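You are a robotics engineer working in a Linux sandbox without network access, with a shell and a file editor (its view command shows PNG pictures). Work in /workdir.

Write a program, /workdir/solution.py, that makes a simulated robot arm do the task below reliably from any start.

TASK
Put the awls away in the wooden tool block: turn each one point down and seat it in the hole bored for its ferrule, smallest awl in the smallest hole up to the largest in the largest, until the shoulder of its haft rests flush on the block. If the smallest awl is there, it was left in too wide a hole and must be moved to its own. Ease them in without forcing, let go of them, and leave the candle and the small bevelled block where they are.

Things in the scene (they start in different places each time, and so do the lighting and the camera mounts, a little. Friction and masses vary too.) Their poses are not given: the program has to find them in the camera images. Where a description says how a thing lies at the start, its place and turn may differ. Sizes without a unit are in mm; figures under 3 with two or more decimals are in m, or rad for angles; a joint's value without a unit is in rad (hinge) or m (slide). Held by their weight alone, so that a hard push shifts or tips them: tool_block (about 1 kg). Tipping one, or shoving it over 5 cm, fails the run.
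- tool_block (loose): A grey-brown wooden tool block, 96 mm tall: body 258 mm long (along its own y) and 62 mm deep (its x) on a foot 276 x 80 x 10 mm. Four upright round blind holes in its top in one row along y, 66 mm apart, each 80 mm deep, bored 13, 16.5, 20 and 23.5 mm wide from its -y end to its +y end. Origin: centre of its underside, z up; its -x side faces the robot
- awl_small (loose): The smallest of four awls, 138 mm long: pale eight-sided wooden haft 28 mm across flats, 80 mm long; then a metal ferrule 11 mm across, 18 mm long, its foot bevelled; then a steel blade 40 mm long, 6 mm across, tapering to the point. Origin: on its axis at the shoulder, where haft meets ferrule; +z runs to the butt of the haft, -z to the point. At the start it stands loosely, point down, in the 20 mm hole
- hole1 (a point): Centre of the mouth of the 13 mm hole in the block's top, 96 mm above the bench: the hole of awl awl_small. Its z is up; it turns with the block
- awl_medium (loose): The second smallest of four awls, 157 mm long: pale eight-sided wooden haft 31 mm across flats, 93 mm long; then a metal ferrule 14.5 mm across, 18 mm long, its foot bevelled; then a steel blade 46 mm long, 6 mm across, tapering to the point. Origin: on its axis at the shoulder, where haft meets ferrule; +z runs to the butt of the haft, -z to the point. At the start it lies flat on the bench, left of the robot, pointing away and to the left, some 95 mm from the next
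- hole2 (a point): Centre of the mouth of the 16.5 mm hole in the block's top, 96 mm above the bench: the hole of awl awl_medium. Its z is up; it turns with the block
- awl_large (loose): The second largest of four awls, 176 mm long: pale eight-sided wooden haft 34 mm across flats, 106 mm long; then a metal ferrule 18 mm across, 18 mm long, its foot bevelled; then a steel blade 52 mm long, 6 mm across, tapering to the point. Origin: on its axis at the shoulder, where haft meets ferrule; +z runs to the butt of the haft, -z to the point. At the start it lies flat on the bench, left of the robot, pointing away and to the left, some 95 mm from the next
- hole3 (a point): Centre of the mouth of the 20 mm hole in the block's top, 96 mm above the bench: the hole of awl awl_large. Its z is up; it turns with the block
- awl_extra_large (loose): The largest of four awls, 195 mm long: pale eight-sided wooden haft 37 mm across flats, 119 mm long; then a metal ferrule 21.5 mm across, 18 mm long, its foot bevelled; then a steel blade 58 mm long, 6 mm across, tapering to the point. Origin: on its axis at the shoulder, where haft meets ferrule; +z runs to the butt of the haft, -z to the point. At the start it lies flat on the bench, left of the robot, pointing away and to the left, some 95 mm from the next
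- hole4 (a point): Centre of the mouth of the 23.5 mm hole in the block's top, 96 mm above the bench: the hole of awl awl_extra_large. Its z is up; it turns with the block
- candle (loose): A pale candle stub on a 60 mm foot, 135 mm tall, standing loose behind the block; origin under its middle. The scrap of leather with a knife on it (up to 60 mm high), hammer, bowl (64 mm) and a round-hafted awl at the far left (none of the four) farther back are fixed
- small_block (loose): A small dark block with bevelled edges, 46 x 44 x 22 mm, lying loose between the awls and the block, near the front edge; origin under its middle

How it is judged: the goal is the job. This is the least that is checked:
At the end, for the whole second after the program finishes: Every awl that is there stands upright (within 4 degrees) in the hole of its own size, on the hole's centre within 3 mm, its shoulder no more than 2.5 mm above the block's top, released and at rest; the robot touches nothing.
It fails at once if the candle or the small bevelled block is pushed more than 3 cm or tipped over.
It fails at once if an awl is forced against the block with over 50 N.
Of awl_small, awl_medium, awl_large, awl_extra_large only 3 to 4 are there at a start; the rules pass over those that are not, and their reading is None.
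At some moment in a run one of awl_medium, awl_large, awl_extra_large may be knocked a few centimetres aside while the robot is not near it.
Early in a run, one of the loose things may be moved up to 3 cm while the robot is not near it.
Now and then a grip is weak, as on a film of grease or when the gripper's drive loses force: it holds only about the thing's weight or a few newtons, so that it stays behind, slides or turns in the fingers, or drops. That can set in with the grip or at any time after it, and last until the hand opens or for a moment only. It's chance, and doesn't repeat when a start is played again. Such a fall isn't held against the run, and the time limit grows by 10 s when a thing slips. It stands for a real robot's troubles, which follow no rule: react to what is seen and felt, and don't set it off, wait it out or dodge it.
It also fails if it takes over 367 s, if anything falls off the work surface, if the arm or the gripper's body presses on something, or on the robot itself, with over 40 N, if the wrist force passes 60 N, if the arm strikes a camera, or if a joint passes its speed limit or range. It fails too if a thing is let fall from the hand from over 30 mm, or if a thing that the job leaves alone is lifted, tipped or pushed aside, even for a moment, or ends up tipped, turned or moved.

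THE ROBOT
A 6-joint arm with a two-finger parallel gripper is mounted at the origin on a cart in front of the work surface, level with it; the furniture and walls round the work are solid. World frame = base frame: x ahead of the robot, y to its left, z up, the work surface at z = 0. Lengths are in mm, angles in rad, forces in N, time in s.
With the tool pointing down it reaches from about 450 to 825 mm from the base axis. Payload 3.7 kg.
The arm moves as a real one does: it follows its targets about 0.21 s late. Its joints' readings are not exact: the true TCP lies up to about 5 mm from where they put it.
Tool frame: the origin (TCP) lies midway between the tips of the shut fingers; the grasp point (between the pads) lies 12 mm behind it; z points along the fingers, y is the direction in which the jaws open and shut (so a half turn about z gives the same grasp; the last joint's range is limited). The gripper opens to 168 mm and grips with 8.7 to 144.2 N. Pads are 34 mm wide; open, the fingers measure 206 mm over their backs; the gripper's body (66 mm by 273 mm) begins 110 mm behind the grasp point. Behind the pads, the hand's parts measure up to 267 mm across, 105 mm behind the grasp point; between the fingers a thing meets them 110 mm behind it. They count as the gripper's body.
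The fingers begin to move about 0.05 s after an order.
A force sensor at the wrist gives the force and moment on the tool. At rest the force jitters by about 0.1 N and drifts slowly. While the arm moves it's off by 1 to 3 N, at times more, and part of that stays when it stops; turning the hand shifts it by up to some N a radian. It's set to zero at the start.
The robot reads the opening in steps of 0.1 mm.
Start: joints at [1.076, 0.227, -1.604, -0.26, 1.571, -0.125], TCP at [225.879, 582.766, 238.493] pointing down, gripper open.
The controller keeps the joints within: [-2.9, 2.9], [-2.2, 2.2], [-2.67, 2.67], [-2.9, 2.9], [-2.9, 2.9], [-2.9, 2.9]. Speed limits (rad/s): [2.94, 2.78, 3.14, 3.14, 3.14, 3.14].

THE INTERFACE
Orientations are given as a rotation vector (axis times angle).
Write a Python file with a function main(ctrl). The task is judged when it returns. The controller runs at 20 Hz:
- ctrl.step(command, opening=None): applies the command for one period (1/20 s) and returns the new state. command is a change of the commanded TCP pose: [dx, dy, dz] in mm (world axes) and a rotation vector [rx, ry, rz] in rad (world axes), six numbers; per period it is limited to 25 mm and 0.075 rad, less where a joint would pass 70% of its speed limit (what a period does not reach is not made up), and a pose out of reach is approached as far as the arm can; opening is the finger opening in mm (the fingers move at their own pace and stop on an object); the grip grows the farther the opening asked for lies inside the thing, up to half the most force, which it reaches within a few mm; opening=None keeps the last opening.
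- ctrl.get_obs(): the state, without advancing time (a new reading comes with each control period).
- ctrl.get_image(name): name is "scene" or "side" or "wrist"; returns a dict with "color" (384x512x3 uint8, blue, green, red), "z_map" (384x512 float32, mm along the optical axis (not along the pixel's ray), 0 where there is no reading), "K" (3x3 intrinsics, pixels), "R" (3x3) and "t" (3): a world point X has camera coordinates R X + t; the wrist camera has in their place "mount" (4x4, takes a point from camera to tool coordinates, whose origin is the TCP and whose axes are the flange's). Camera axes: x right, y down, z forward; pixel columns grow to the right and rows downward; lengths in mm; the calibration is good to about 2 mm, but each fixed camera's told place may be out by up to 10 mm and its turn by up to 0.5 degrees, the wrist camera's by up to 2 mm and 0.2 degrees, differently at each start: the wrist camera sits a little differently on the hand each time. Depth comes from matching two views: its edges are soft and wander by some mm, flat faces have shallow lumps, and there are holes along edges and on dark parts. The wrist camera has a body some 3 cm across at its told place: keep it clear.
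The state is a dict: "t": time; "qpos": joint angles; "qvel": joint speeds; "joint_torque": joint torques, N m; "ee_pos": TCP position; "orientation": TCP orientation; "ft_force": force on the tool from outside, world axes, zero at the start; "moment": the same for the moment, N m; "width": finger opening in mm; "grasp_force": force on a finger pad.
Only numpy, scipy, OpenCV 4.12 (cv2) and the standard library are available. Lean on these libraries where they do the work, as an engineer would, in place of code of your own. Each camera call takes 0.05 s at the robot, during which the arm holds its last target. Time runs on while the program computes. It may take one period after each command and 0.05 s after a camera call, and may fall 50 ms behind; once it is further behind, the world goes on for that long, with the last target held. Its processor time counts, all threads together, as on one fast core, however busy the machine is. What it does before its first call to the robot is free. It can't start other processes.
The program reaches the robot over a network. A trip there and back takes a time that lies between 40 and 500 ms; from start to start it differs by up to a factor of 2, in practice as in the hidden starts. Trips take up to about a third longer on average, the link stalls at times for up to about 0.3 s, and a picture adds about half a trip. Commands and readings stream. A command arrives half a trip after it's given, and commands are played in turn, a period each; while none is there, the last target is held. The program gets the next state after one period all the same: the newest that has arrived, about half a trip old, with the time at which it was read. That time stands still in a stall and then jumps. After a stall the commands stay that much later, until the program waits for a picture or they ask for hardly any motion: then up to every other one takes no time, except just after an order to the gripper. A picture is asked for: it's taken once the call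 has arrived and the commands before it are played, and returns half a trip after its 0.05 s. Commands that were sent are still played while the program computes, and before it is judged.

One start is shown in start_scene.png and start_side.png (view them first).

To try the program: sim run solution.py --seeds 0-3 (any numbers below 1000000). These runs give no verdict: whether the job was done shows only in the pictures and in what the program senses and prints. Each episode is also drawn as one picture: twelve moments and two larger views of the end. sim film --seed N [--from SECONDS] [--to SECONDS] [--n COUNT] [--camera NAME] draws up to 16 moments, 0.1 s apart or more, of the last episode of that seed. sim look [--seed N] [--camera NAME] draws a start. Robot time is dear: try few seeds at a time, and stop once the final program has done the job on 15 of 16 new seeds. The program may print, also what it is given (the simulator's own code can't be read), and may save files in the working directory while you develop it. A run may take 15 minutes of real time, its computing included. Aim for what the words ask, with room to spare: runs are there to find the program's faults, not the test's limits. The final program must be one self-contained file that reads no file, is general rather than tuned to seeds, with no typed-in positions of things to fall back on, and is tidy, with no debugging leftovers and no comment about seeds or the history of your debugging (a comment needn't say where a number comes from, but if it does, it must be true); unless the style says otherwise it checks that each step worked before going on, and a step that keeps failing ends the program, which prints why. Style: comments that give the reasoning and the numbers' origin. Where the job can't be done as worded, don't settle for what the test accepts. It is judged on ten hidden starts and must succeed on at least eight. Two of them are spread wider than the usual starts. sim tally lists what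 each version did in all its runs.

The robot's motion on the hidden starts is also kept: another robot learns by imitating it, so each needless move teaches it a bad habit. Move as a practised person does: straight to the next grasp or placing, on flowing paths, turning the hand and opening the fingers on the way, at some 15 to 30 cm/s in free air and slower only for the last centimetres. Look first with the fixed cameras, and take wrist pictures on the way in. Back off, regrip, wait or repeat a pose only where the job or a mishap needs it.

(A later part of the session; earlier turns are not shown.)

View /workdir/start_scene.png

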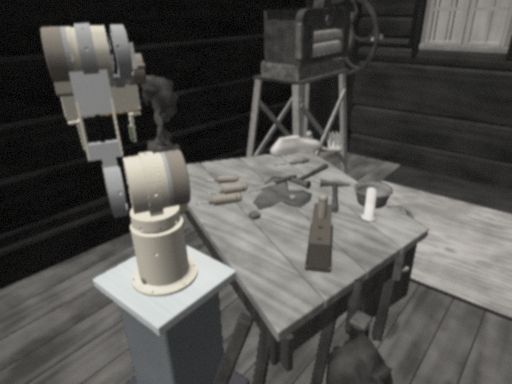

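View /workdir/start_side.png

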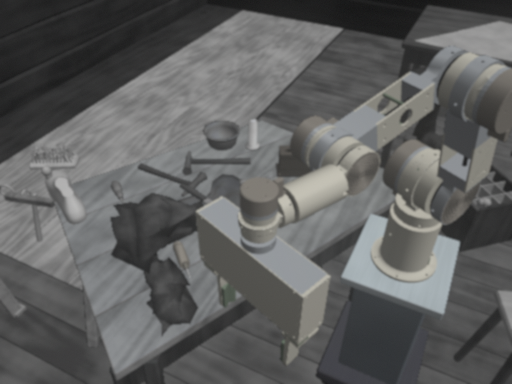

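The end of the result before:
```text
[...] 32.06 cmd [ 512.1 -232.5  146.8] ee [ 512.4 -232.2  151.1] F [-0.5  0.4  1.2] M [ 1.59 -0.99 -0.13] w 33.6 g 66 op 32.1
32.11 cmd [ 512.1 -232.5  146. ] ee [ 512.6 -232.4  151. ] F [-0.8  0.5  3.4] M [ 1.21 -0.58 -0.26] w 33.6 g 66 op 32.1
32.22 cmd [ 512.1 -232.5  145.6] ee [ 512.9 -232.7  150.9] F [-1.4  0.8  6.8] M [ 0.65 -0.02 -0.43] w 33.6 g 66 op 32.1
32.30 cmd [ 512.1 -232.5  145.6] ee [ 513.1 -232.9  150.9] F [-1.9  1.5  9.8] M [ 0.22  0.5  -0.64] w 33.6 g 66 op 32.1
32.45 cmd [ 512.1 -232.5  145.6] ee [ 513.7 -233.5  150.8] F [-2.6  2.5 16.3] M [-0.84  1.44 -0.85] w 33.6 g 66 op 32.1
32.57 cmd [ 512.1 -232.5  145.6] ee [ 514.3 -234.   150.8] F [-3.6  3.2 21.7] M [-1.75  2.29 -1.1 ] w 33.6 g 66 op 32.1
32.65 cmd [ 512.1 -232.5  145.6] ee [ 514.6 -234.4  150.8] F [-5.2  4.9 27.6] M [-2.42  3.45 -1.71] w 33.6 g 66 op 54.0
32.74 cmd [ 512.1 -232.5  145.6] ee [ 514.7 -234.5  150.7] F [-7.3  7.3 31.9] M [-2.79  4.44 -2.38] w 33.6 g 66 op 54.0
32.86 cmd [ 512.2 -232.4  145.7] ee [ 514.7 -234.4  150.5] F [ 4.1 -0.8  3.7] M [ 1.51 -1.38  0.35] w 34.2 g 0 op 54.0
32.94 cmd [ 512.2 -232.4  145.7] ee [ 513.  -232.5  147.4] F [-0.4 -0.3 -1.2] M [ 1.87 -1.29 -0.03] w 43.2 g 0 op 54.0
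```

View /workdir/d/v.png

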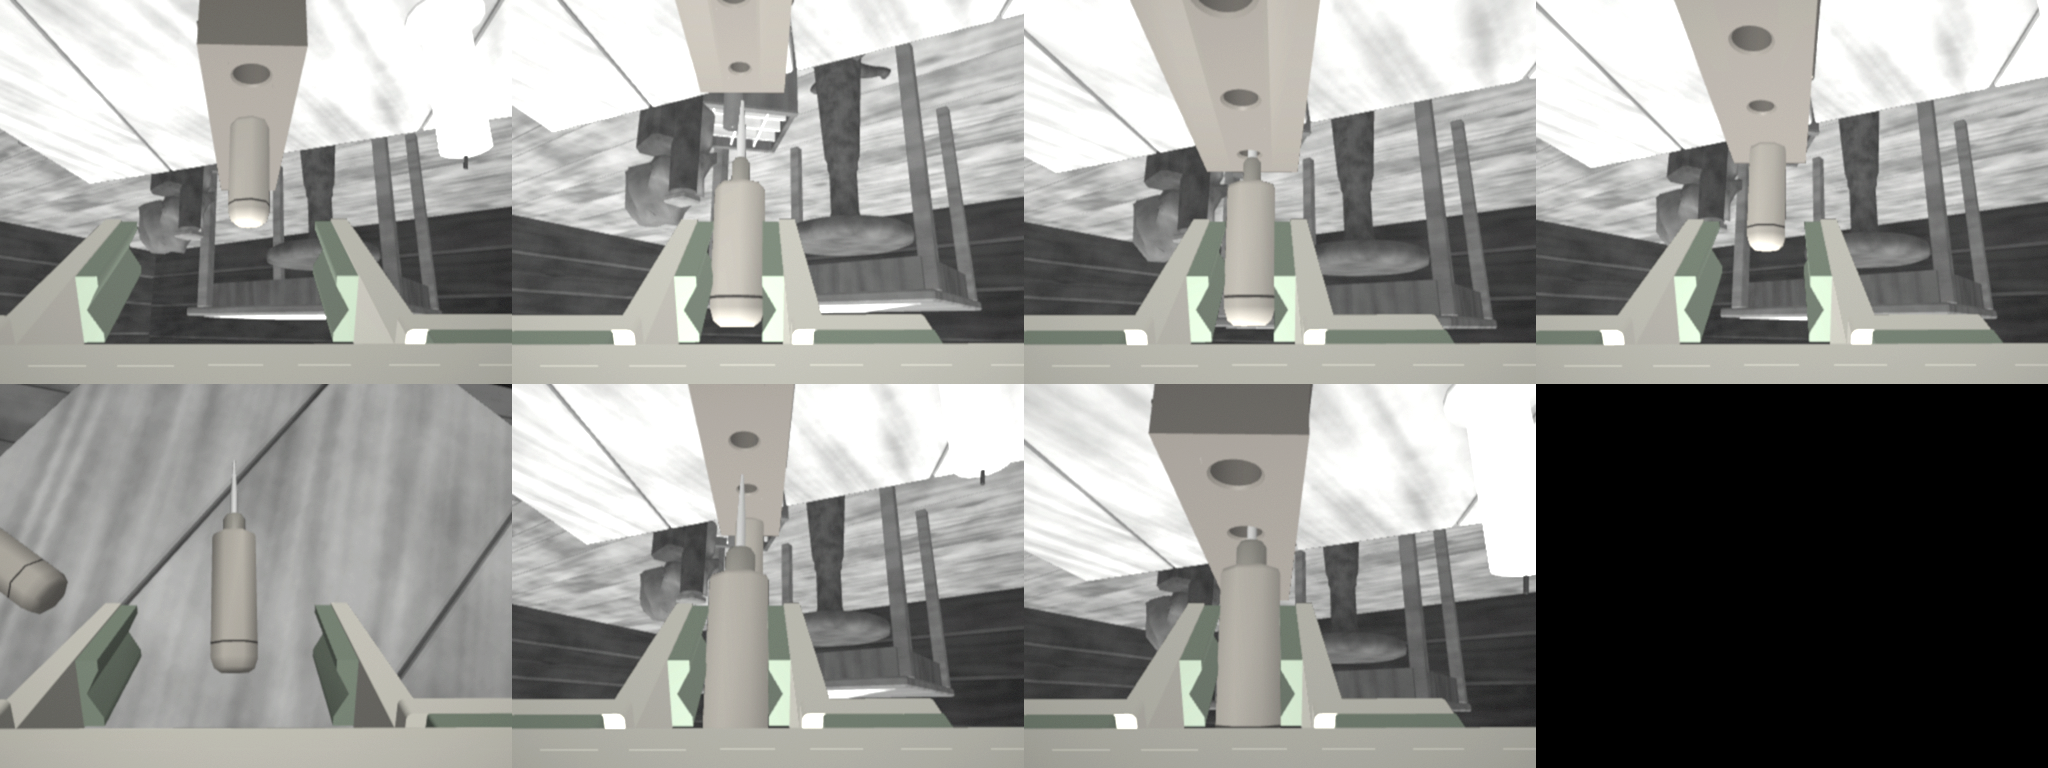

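```bash
cd /workdir; python3 - <<'E'
exec(open('/workdir/lib.py').read())
L,I,_=load(294650)
T=[]
for k,size in((4,0),(5,0),(8,2),(9,2)):
    v=V(I[k]);e=held_at(size,GRIP_ANGLE,32);P=to_tool(v.pose,v.points[v.smooth()]);al,off=e.coordinates(P)
    for m in (5,3):
        al,off=e.coordinates(P);Q=P[(abs(off-e.radius)<m)&(al<-5)&(al>15-HAFT_LENGTH[size])&(abs(P[:,1]-e.shoulder[1])<e.radius*.65)];e=fit_haft(Q,e)
    print(k,e,len(Q),np.degrees(np.arctan2(e.axis[0],e.axis[2])),(e.coordinates(Q)[1]-e.radius).std())
    a=e.in_world(v.pose);ac=unit(np.cross(a.axis,v.eye-a.shoulder));g=plane_grid(a.shoulder,a.axis,ac,np.arange(-100,85,1/6),np.arange(-25,25,1/6))
    s=cv2.convertScaleAbs(v.sample(I[k][1]['color'],g),alpha=1.5);s[::6,150]=(0,0,255);s[600,::6]=(0,0,255);s[708,::6]=(0,0,255)
    d=v.sample(v.depth,g)-v.project(g)[1];T+=[s,cv2.applyColorMap(np.uint8(np.clip(d*5+128,0,255)),cv2.COLORMAP_TURBO)[:,50:250]]
    b=fit_block(v,Block(np.array([493,-251,100.]),.94));h=find_hole(v,b,size);print(b,h,a.at(18),a.axis)
cv2.imwrite('d/v.png',np.hstack(T))
E
```

View /workdir/d/v.png

```text
4 Awl(size=0, shoulder=array([26.14,  1.69, 18.46]), axis=array([0.83, 0.01, 0.56])) 3627 55.715165526981906 0.7036626650051794
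Block(top=array([ 496.97, -248.95,   99.48]), yaw=np.float64(0.94)) [ 438.27 -331.45   99.5 ] [ 440.53 -331.13  168.78] [ 0.02  0.01 -1.  ]
5 Awl(size=0, shoulder=array([25.13,  1.98, 19.88]), axis=array([0.83, 0.01, 0.55])) 3619 56.33188928609065 0.7050937416065473
Block(top=array([ 498.57, -250.03,  100.09]), yaw=np.float64(0.9574532925199433)) [ 438.89 -330.92   99.94] [ 439.08 -334.24  105.64] [ 0.02  0.01 -1.  ]
8 Awl(size=2, shoulder=array([26.81,  1.68, 17.49]), axis=array([0.82, 0.01, 0.57])) 6143 55.03601940838402 0.7401289548028561
Block(top=array([ 496.19, -253.42,  101.68]), yaw=np.float64(0.9225467074800566)) [ 513.95 -229.55  101.63] [ 519.76 -219.9   186.22] [ 0.01 -0.   -1.  ]
9 Awl(size=2, shoulder=array([28.  ,  1.79, 15.76]), axis=array([0.84, 0.01, 0.55])) 6194 56.92176263074078 0.7307655719026809
Block(top=array([ 498.57, -250.03,  100.08]), yaw=np.float64(0.9574532925199433)) [ 515.74 -223.9   100.  ] [ 516.15 -230.15  106.15] [ 0.03  0.02 -1.  ]
```

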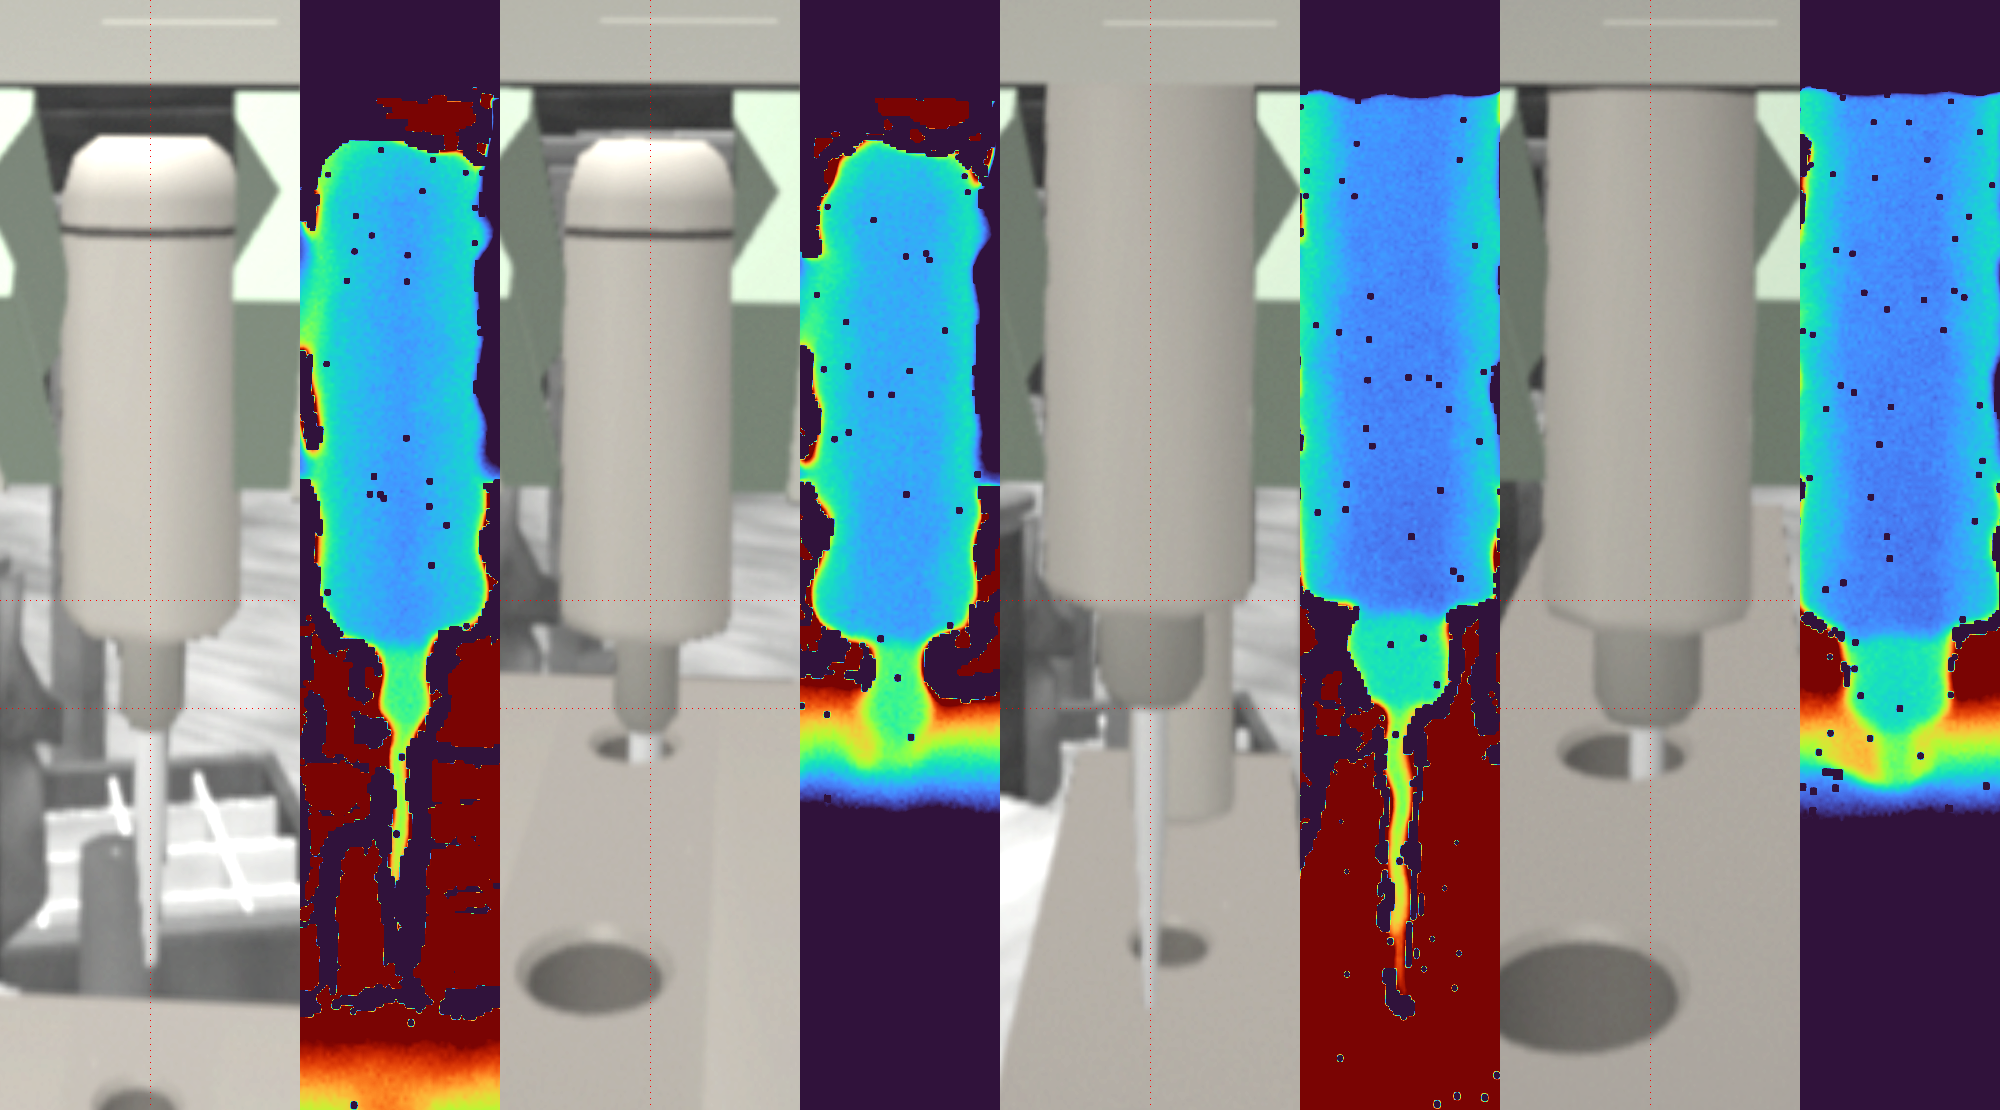

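```bash
cd /workdir; python3 - <<'E'
exec(open('/workdir/lib.py').read())
L,I,_=load(294650)
trace(L,25.5,29.1,1);print(I[8][2]['t'],I[8][2]['ee_pos'],I[8][3]);print();trace(L,9.6,10.6);print(I[4][2]['t'],I[4][2]['ee_pos'])
T=[]
for k,size in((3,3),(4,0),(8,2),(9,3),(5,1),(6,1)):
    v=V(I[k]);b=fit_block(v,Block(np.array([493,-251,100.]),.94));h=find_hole(v,b,size);print(k,size,h-HOLE_ALONG[size]*heading(.94),np.degrees(np.arcsin(unit(v.eye-h)[2])))
    t=np.arange(-20,20,.125);s=v.sample(I[k][1]['color'],plane_grid(h,b.frame[1],b.frame[0],t,t));s=cv2.normalize(s,None,0,255,cv2.NORM_MINMAX);cv2.circle(s,(160,160),int(HOLE_WIDTH[size]*4),(0,0,255));T.append(s)
cv2.imwrite('d/v.png',np.vstack([np.hstack(T),np.hstack([cv2.resize(I[k][1]['color'][60:340,160:320],(480,840),interpolation=cv2.INTER_CUBIC) for k in(4,5,8,9)])]))
E
```

View /workdir/d/v.png

```text
25.52 cmd [630.6 301.7  56.6] ee [631.2 303.3  20.1] F [-0.5 -0.7  2. ] M [-1.47 -0.34  0.  ] w 33.6 g 72 op 24.0
25.57 cmd [630.1 299.2  66.2] ee [631.3 303.3  20.1] F [-0.5 -0.8  1.9] M [-1.46 -0.35  0.  ] w 33.6 g 72 op 24.0
25.63 cmd [629.1 294.6  75.4] ee [631.2 303.3  20.1] F [-0.3 -0.3  0.6] M [-1.57 -0.41 -0.03] w 33.6 g 72 op 24.0
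25.68 cmd [627.6 287.6  84. ] ee [630.8 303.3  20.3] F [-1.1 -0.2 -0.9] M [-1.73 -0.38  0.01] w 33.6 g 72 op 24.0
25.72 cmd [625.6 278.5  91.7] ee [630.4 303.3  20.7] F [-1.2  0.1 -1.4] M [-1.75 -0.38  0.02] w 33.6 g 72 op 24.0
25.77 cmd [623.3 267.7  98.9] ee [630.  303.3  22.4] F [-0.8  0.1 -1.2] M [-1.77 -0.38  0.03] w 33.6 g 72 op 24.0
25.78 cmd [620.7 256.  105.8] ee [629.9 303.3  23.3] F [-0.9  0.2 -1.9] M [-1.78 -0.38  0.03] w 33.6 g 72 op 24.0
25.78 cmd [618.1 244.1 112.6] ee [629.9 303.3  23.3] F [-0.9  0.2 -1.9] M [-1.78 -0.38  0.03] w 33.6 g 72 op 24.0
25.78 cmd [615.5 232.1 119.3] ee [629.9 303.3  23.3] F [-0.9  0.2 -1.9] M [-1.78 -0.38  0.03] w 33.6 g 72 op 24.0
25.95 cmd [612.9 220.1 126.1] ee [630.1 302.9  42.2] F [-0.1  0.3 -0.9] M [-1.72 -0.41 -0.  ] w 33.6 g 72 op 24.0
25.99 cmd [610.3 208.1 132.8] ee [630.4 302.2  49.3] F [-1.1  0.3 -0.6] M [-1.66 -0.44 -0.04] w 33.6 g 72 op 24.0
26.08 cmd [607.7 196.  139.3] ee [629.8 298.   65.5] F [-0.6  0.4  0.9] M [-1.51 -0.43 -0.05] w 33.6 g 72 op 24.0
26.12 cmd [605.  183.8 145.4] ee [629.3 295.1  71.3] F [ 0.3 -0.6  0. ] M [-1.56 -0.35 -0.  ] w 33.6 g 72 op 24.0
26.17 cmd [602.3 171.4 151.1] ee [628.5 290.   79.8] F [ 0.1  0.5 -0.7] M [-1.42 -0.34 -0.03] w 33.6 g 72 op 24.0
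26.23 cmd [599.6 158.7 156.1] ee [627.1 282.4  88.4] F [-0.7  0.5  0.4] M [-1.38 -0.36 -0.05] w 33.6 g 72 op 24.0
26.27 cmd [596.8 145.8 160.7] ee [625.2 274.1  94.9] F [-1.1  0.8 -0.2] M [-1.38 -0.3  -0.02] w 33.6 g 72 op 24.0
26.32 cmd [594.  132.8 164.8] ee [622.8 264.5 101.2] F [-0.4  0.1 -0.8] M [-1.36 -0.23 -0.01] w 33.6 g 72 op 24.0
26.38 cmd [591.1 119.7 168.8] ee [620.4 254.  107.9] F [-0.  -1.9 -0.2] M [-1.3  -0.18  0.02] w 33.6 g 72 op 24.0
26.43 cmd [588.3 106.5 172.7] ee [617.7 241.2 116. ] F [-0.2 -1.6 -0.8] M [-1.22 -0.14  0.01] w 33.6 g 72 op 24.0
26.46 cmd [585.4  93.4 176.6] ee [616.6 235.5 119.6] F [-0.6 -0.1 -0.2] M [-1.16 -0.13  0.01] w 33.6 g 72 op 24.0
26.50 cmd [582.6  80.3 180.5] ee [614.6 225.9 125.4] F [-0.6  0.4  0.2] M [-1.07 -0.09  0.  ] w 33.6 g 72 op 24.0
26.58 cmd [579.7  67.1 184.4] ee [610.6 206.2 136.8] F [-0.3 -0.7  0.5] M [-0.91 -0.05  0.01] w 33.6 g 72 op 24.0
26.62 cmd [576.9  54.  188.3] ee [608.5 196.2 142. ] F [-2.   1.3  0.8] M [-0.83 -0.02  0.01] w 33.6 g 72 op 24.0
26.63 cmd [574.   40.8 192.2] ee [608.  194.1 143.1] F [-1.4  1.5  0.6] M [-0.8  -0.03  0.01] w 33.6 g 72 op 24.0
26.68 cmd [571.1  27.7 196.1] ee [605.4 181.8 148.9] F [-1.3  1.2  0.5] M [-0.69 -0.    0.  ] w 33.6 g 72 op 24.0
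26.77 cmd [568.3  14.6 200. ] ee [600.4 158.8 158.3] F [-1.9 -0.6 -0.8] M [-0.5   0.02  0.01] w 33.6 g 72 op 24.0
26.82 cmd [565.4   1.4 203.9] ee [598.1 148.1 162.1] F [-2.9 -0.2 -0.5] M [-0.42  0.04  0.  ] w 33.6 g 72 op 24.0
26.87 cmd [562.6 -11.7 207.8] ee [595.2 135.2 166.4] F [-2.9  1.  -0.5] M [-0.3   0.05  0.01] w 33.6 g 72 op 24.0
26.91 cmd [559.7 -24.9 211.8] ee [592.8 124.3 169.8] F [-1.2  1.5 -1.3] M [-0.21  0.04  0.01] w 33.6 g 72 op 24.0
26.92 cmd [556.9 -38.  215.7] ee [592.3 122.2 170.4] F [-0.8  1.2 -1.1] M [-0.19  0.05  0.01] w 33.6 g 72 op 24.0
26.92 cmd [554.  -51.1 219.5] ee [592.3 122.2 170.4] F [-0.8  1.2 -1.1] M [-0.19  0.05  0.01] w 33.6 g 72 op 24.0
26.92 cmd [551.2 -64.3 223.1] ee [592.3 122.2 170.4] F [-0.8  1.2 -1.1] M [-0.19  0.05  0.01] w 33.6 g 72 op 24.0
27.11 cmd [548.3 -77.6 226.2] ee [580.2  71.9 184.2] F [ 1.1  1.  -1.6] M [ 0.26 -0.01 -0.01] w 33.6 g 72 op 24.0
27.14 cmd [545.4 -91.  228.6] ee [578.3  63.2 186.8] F [ 0.3 -0.5 -1. ] M [ 0.33 -0.03 -0.01] w 33.6 g 72 op 24.0
27.17 cmd [ 542.5 -104.4  230.4] ee [576.9  56.6 188.7] F [-1.4 -0.7 -0.6] M [ 0.4  -0.05  0.  ] w 33.6 g 72 op 24.0
27.22 cmd [ 539.5 -118.   231.6] ee [574.1  43.5 192.6] F [-0.8 -0.2 -1. ] M [ 0.5  -0.08 -0.01] w 33.6 g 72 op 24.0
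27.32 cmd [ 536.6 -131.6  232.3] ee [568.   15.4 201. ] F [ 0.3  1.3 -1.6] M [ 0.72 -0.17 -0.01] w 33.6 g 72 op 24.0
27.38 cmd [ 533.6 -145.3  232.8] ee [565.2   2.7 204.8] F [-0.1  0.9 -2.7] M [ 0.87 -0.22  0.  ] w 33.6 g 72 op 24.0
27.43 cmd [ 530.6 -158.9  233.2] ee [562.5 -10.  208.8] F [-1.2  0.2 -1.2] M [ 0.96 -0.25 -0.01] w 33.6 g 72 op 24.0
27.48 cmd [ 527.7 -172.5  233.6] ee [559.7 -22.8 212.9] F [-1.   1.2 -0.6] M [ 1.04 -0.3  -0.  ] w 33.6 g 72 op 24.0
27.51 cmd [ 524.9 -185.5  234. ] ee [557.9 -31.4 215.6] F [1.  1.  0.5] M [ 1.11 -0.34 -0.02] w 33.6 g 72 op 24.0
27.56 cmd [ 522.3 -197.1  234.3] ee [555.2 -44.5 219.4] F [-0.3  0.5 -1.5] M [ 1.19 -0.39 -0.  ] w 33.6 g 72 op 24.0
27.59 cmd [ 520.3 -206.6  234.6] ee [553.3 -53.2 221.8] F [-0.6  1.6 -0.4] M [ 1.24 -0.44 -0.01] w 33.6 g 72 op 24.0
27.64 cmd [ 518.8 -213.6  234.8] ee [550.5 -66.4 225. ] F [-1.   0.7  0.5] M [ 1.33 -0.49 -0.02] w 33.6 g 72 op 24.0
27.71 cmd [ 517.8 -217.9  234.9] ee [546.7 -84.2 228.5] F [-1.   0.6 -0.4] M [ 1.45 -0.59 -0.02] w 33.6 g 72 op 24.0
27.76 cmd [ 517.4 -220.   235. ] ee [543.7 -97.6 230.5] F [-0.6  1.2  0.2] M [ 1.52 -0.66 -0.01] w 33.6 g 72 op 24.0
27.81 cmd [ 517.2 -220.8  235. ] ee [ 540.8 -111.1  231.9] F [ 0.8  0.9 -0.3] M [ 1.6  -0.74 -0.01] w 33.6 g 72 op 24.0
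27.88 cmd [ 517.2 -220.9  235. ] ee [ 536.2 -131.5  233.5] F [ 0.  -0.8 -1.6] M [ 1.72 -0.87 -0.02] w 33.6 g 72 op 24.0
27.93 cmd [ 517.2 -220.9  235. ] ee [ 533.2 -145.   234.2] F [-0.9 -1.8 -2.1] M [ 1.75 -0.95 -0.01] w 33.6 g 72 op 24.0
27.98 cmd [ 517.2 -220.9  235. ] ee [ 530.3 -158.3  234.7] F [ 0.4 -0.8 -1.9] M [ 1.8  -1.04 -0.01] w 33.6 g 72 op 24.0
28.02 cmd [ 517.2 -220.9  235. ] ee [ 528.5 -166.9  234.9] F [ 1.1 -0.5 -1.5] M [ 1.81 -1.1   0.02] w 33.6 g 72 op 24.0
28.07 cmd [ 517.2 -220.9  235. ] ee [ 525.9 -179.   235.1] F [ 0.  -1.2 -0.8] M [ 1.83 -1.2   0.05] w 33.6 g 72 op 24.0
28.12 cmd [ 517.2 -220.9  235. ] ee [ 523.3 -191.5  235. ] F [ 0.4 -0.9 -1.8] M [ 1.86 -1.28  0.08] w 33.6 g 72 op 24.0
28.81 cmd [ 517.2 -221.   234.9] ee [ 517.4 -220.1  235.9] F [-0.  -0.3 -1.7] M [ 2.03 -1.42  0.  ] w 33.6 g 72 op 32.1
28.86 cmd [ 517.1 -221.1  234.6] ee [ 517.4 -220.2  235.8] F [-0.  -0.3 -1.9] M [ 2.03 -1.44  0.01] w 33.9 g 14 op 32.1
28.91 cmd [ 517.  -221.4  233.8] ee [ 517.4 -220.3  235.7] F [-0.2 -0.4 -1.9] M [ 2.01 -1.43  0.01] w 33.9 g 9 op 32.1
28.97 cmd [ 516.7 -222.   232.4] ee [ 517.4 -220.4  235.7] F [ 0.  -0.3 -1.7] M [ 2.   -1.42  0.01] w 34.0 g 9 op 32.1
29.01 cmd [ 516.3 -222.9  230.2] ee [ 517.4 -220.4  235.6] F [-0.3 -0.8 -1.6] M [ 1.94 -1.37  0.02] w 33.6 g 72 op 32.1
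29.06 cmd [ 515.8 -224.1  227.3] ee [ 517.4 -220.5  235.6] F [-0.2 -0.3 -1.8] M [ 2.02 -1.42 -0.  ] w 33.6 g 72 op 32.1
28.7333 [ 517.5  -219.85  236.22] 500

9.62 cmd [ 438.  -331.4  218.3] ee [ 479.1 -276.9  218.5] F [ 1.8 -0.5 -0.6] M [ 1.9  -1.41  0.02] w 28.0 g 72 op 18.0
9.68 cmd [ 438.  -331.4  218.3] ee [ 471.5 -287.4  219.2] F [ 0.7 -1.9 -0.2] M [ 1.85 -1.39  0.04] w 28.0 g 72 op 18.0
9.78 cmd [ 438.  -331.4  218.3] ee [ 456.4 -307.6  220.3] F [-1.  -1.7 -1.3] M [ 1.8  -1.34  0.02] w 28.0 g 72 op 18.0
9.81 cmd [ 438.  -331.4  218.3] ee [ 453.5 -311.4  220.4] F [-1.3 -2.2 -1.4] M [ 1.79 -1.33  0.02] w 28.0 g 72 op 18.0
9.86 cmd [ 438.  -331.4  218.3] ee [ 448.4 -318.   220.6] F [-1.8 -2.5 -1.4] M [ 1.79 -1.33  0.01] w 28.0 g 72 op 18.0
9.92 cmd [ 438.  -331.4  218.3] ee [ 443.9 -323.6  220.6] F [-1.4 -1.5 -2. ] M [ 1.79 -1.33  0.  ] w 28.0 g 72 op 18.0
10.34 cmd [ 438.  -331.4  218.3] ee [ 438.8 -330.3  218.7] F [-0.  -0.5 -1.5] M [ 1.91 -1.41  0.01] w 28.0 g 72 op 24.0
10.38 cmd [ 438.  -331.4  218.3] ee [ 438.8 -330.4  218.6] F [ 0.  -0.6 -1.4] M [ 1.91 -1.41  0.01] w 28.0 g 72 op 24.0
10.42 cmd [ 438.  -331.4  218.3] ee [ 438.7 -330.5  218.6] F [-0.1 -0.5 -1.3] M [ 1.91 -1.4   0.01] w 28.0 g 72 op 24.0
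10.49 cmd [ 438.  -331.4  218.3] ee [ 438.5 -330.6  218.6] F [-0.  -0.6 -1.5] M [ 1.91 -1.41 -0.  ] w 28.0 g 72 op 24.0
10.54 cmd [ 438.  -331.4  218.3] ee [ 438.4 -330.8  218.7] F [ 0.1 -0.5 -1.4] M [ 1.91 -1.41  0.02] w 28.0 g 72 op 24.0
10.59 cmd [ 438.  -331.4  218.3] ee [ 438.4 -330.8  218.7] F [ 0.  -0.4 -1.3] M [ 1.92 -1.42  0.  ] w 28.0 g 72 op 24.0
10.2917 [ 438.92 -330.23  218.77]
3 3 [ 495.59 -251.69  102.76] 33.95303689711097
4 0 [ 496.66 -251.5    99.5 ] 34.68247444639166
8 2 [ 494.49 -256.2   101.63] 36.19216443639118
9 3 [ 494.97 -250.84  100.19] 31.641223305299476
5 1 [ 496.87 -251.28  100.17] 30.611515623259177
6 1 [ 500.26 -246.03  108.16] 29.595707399976565
```

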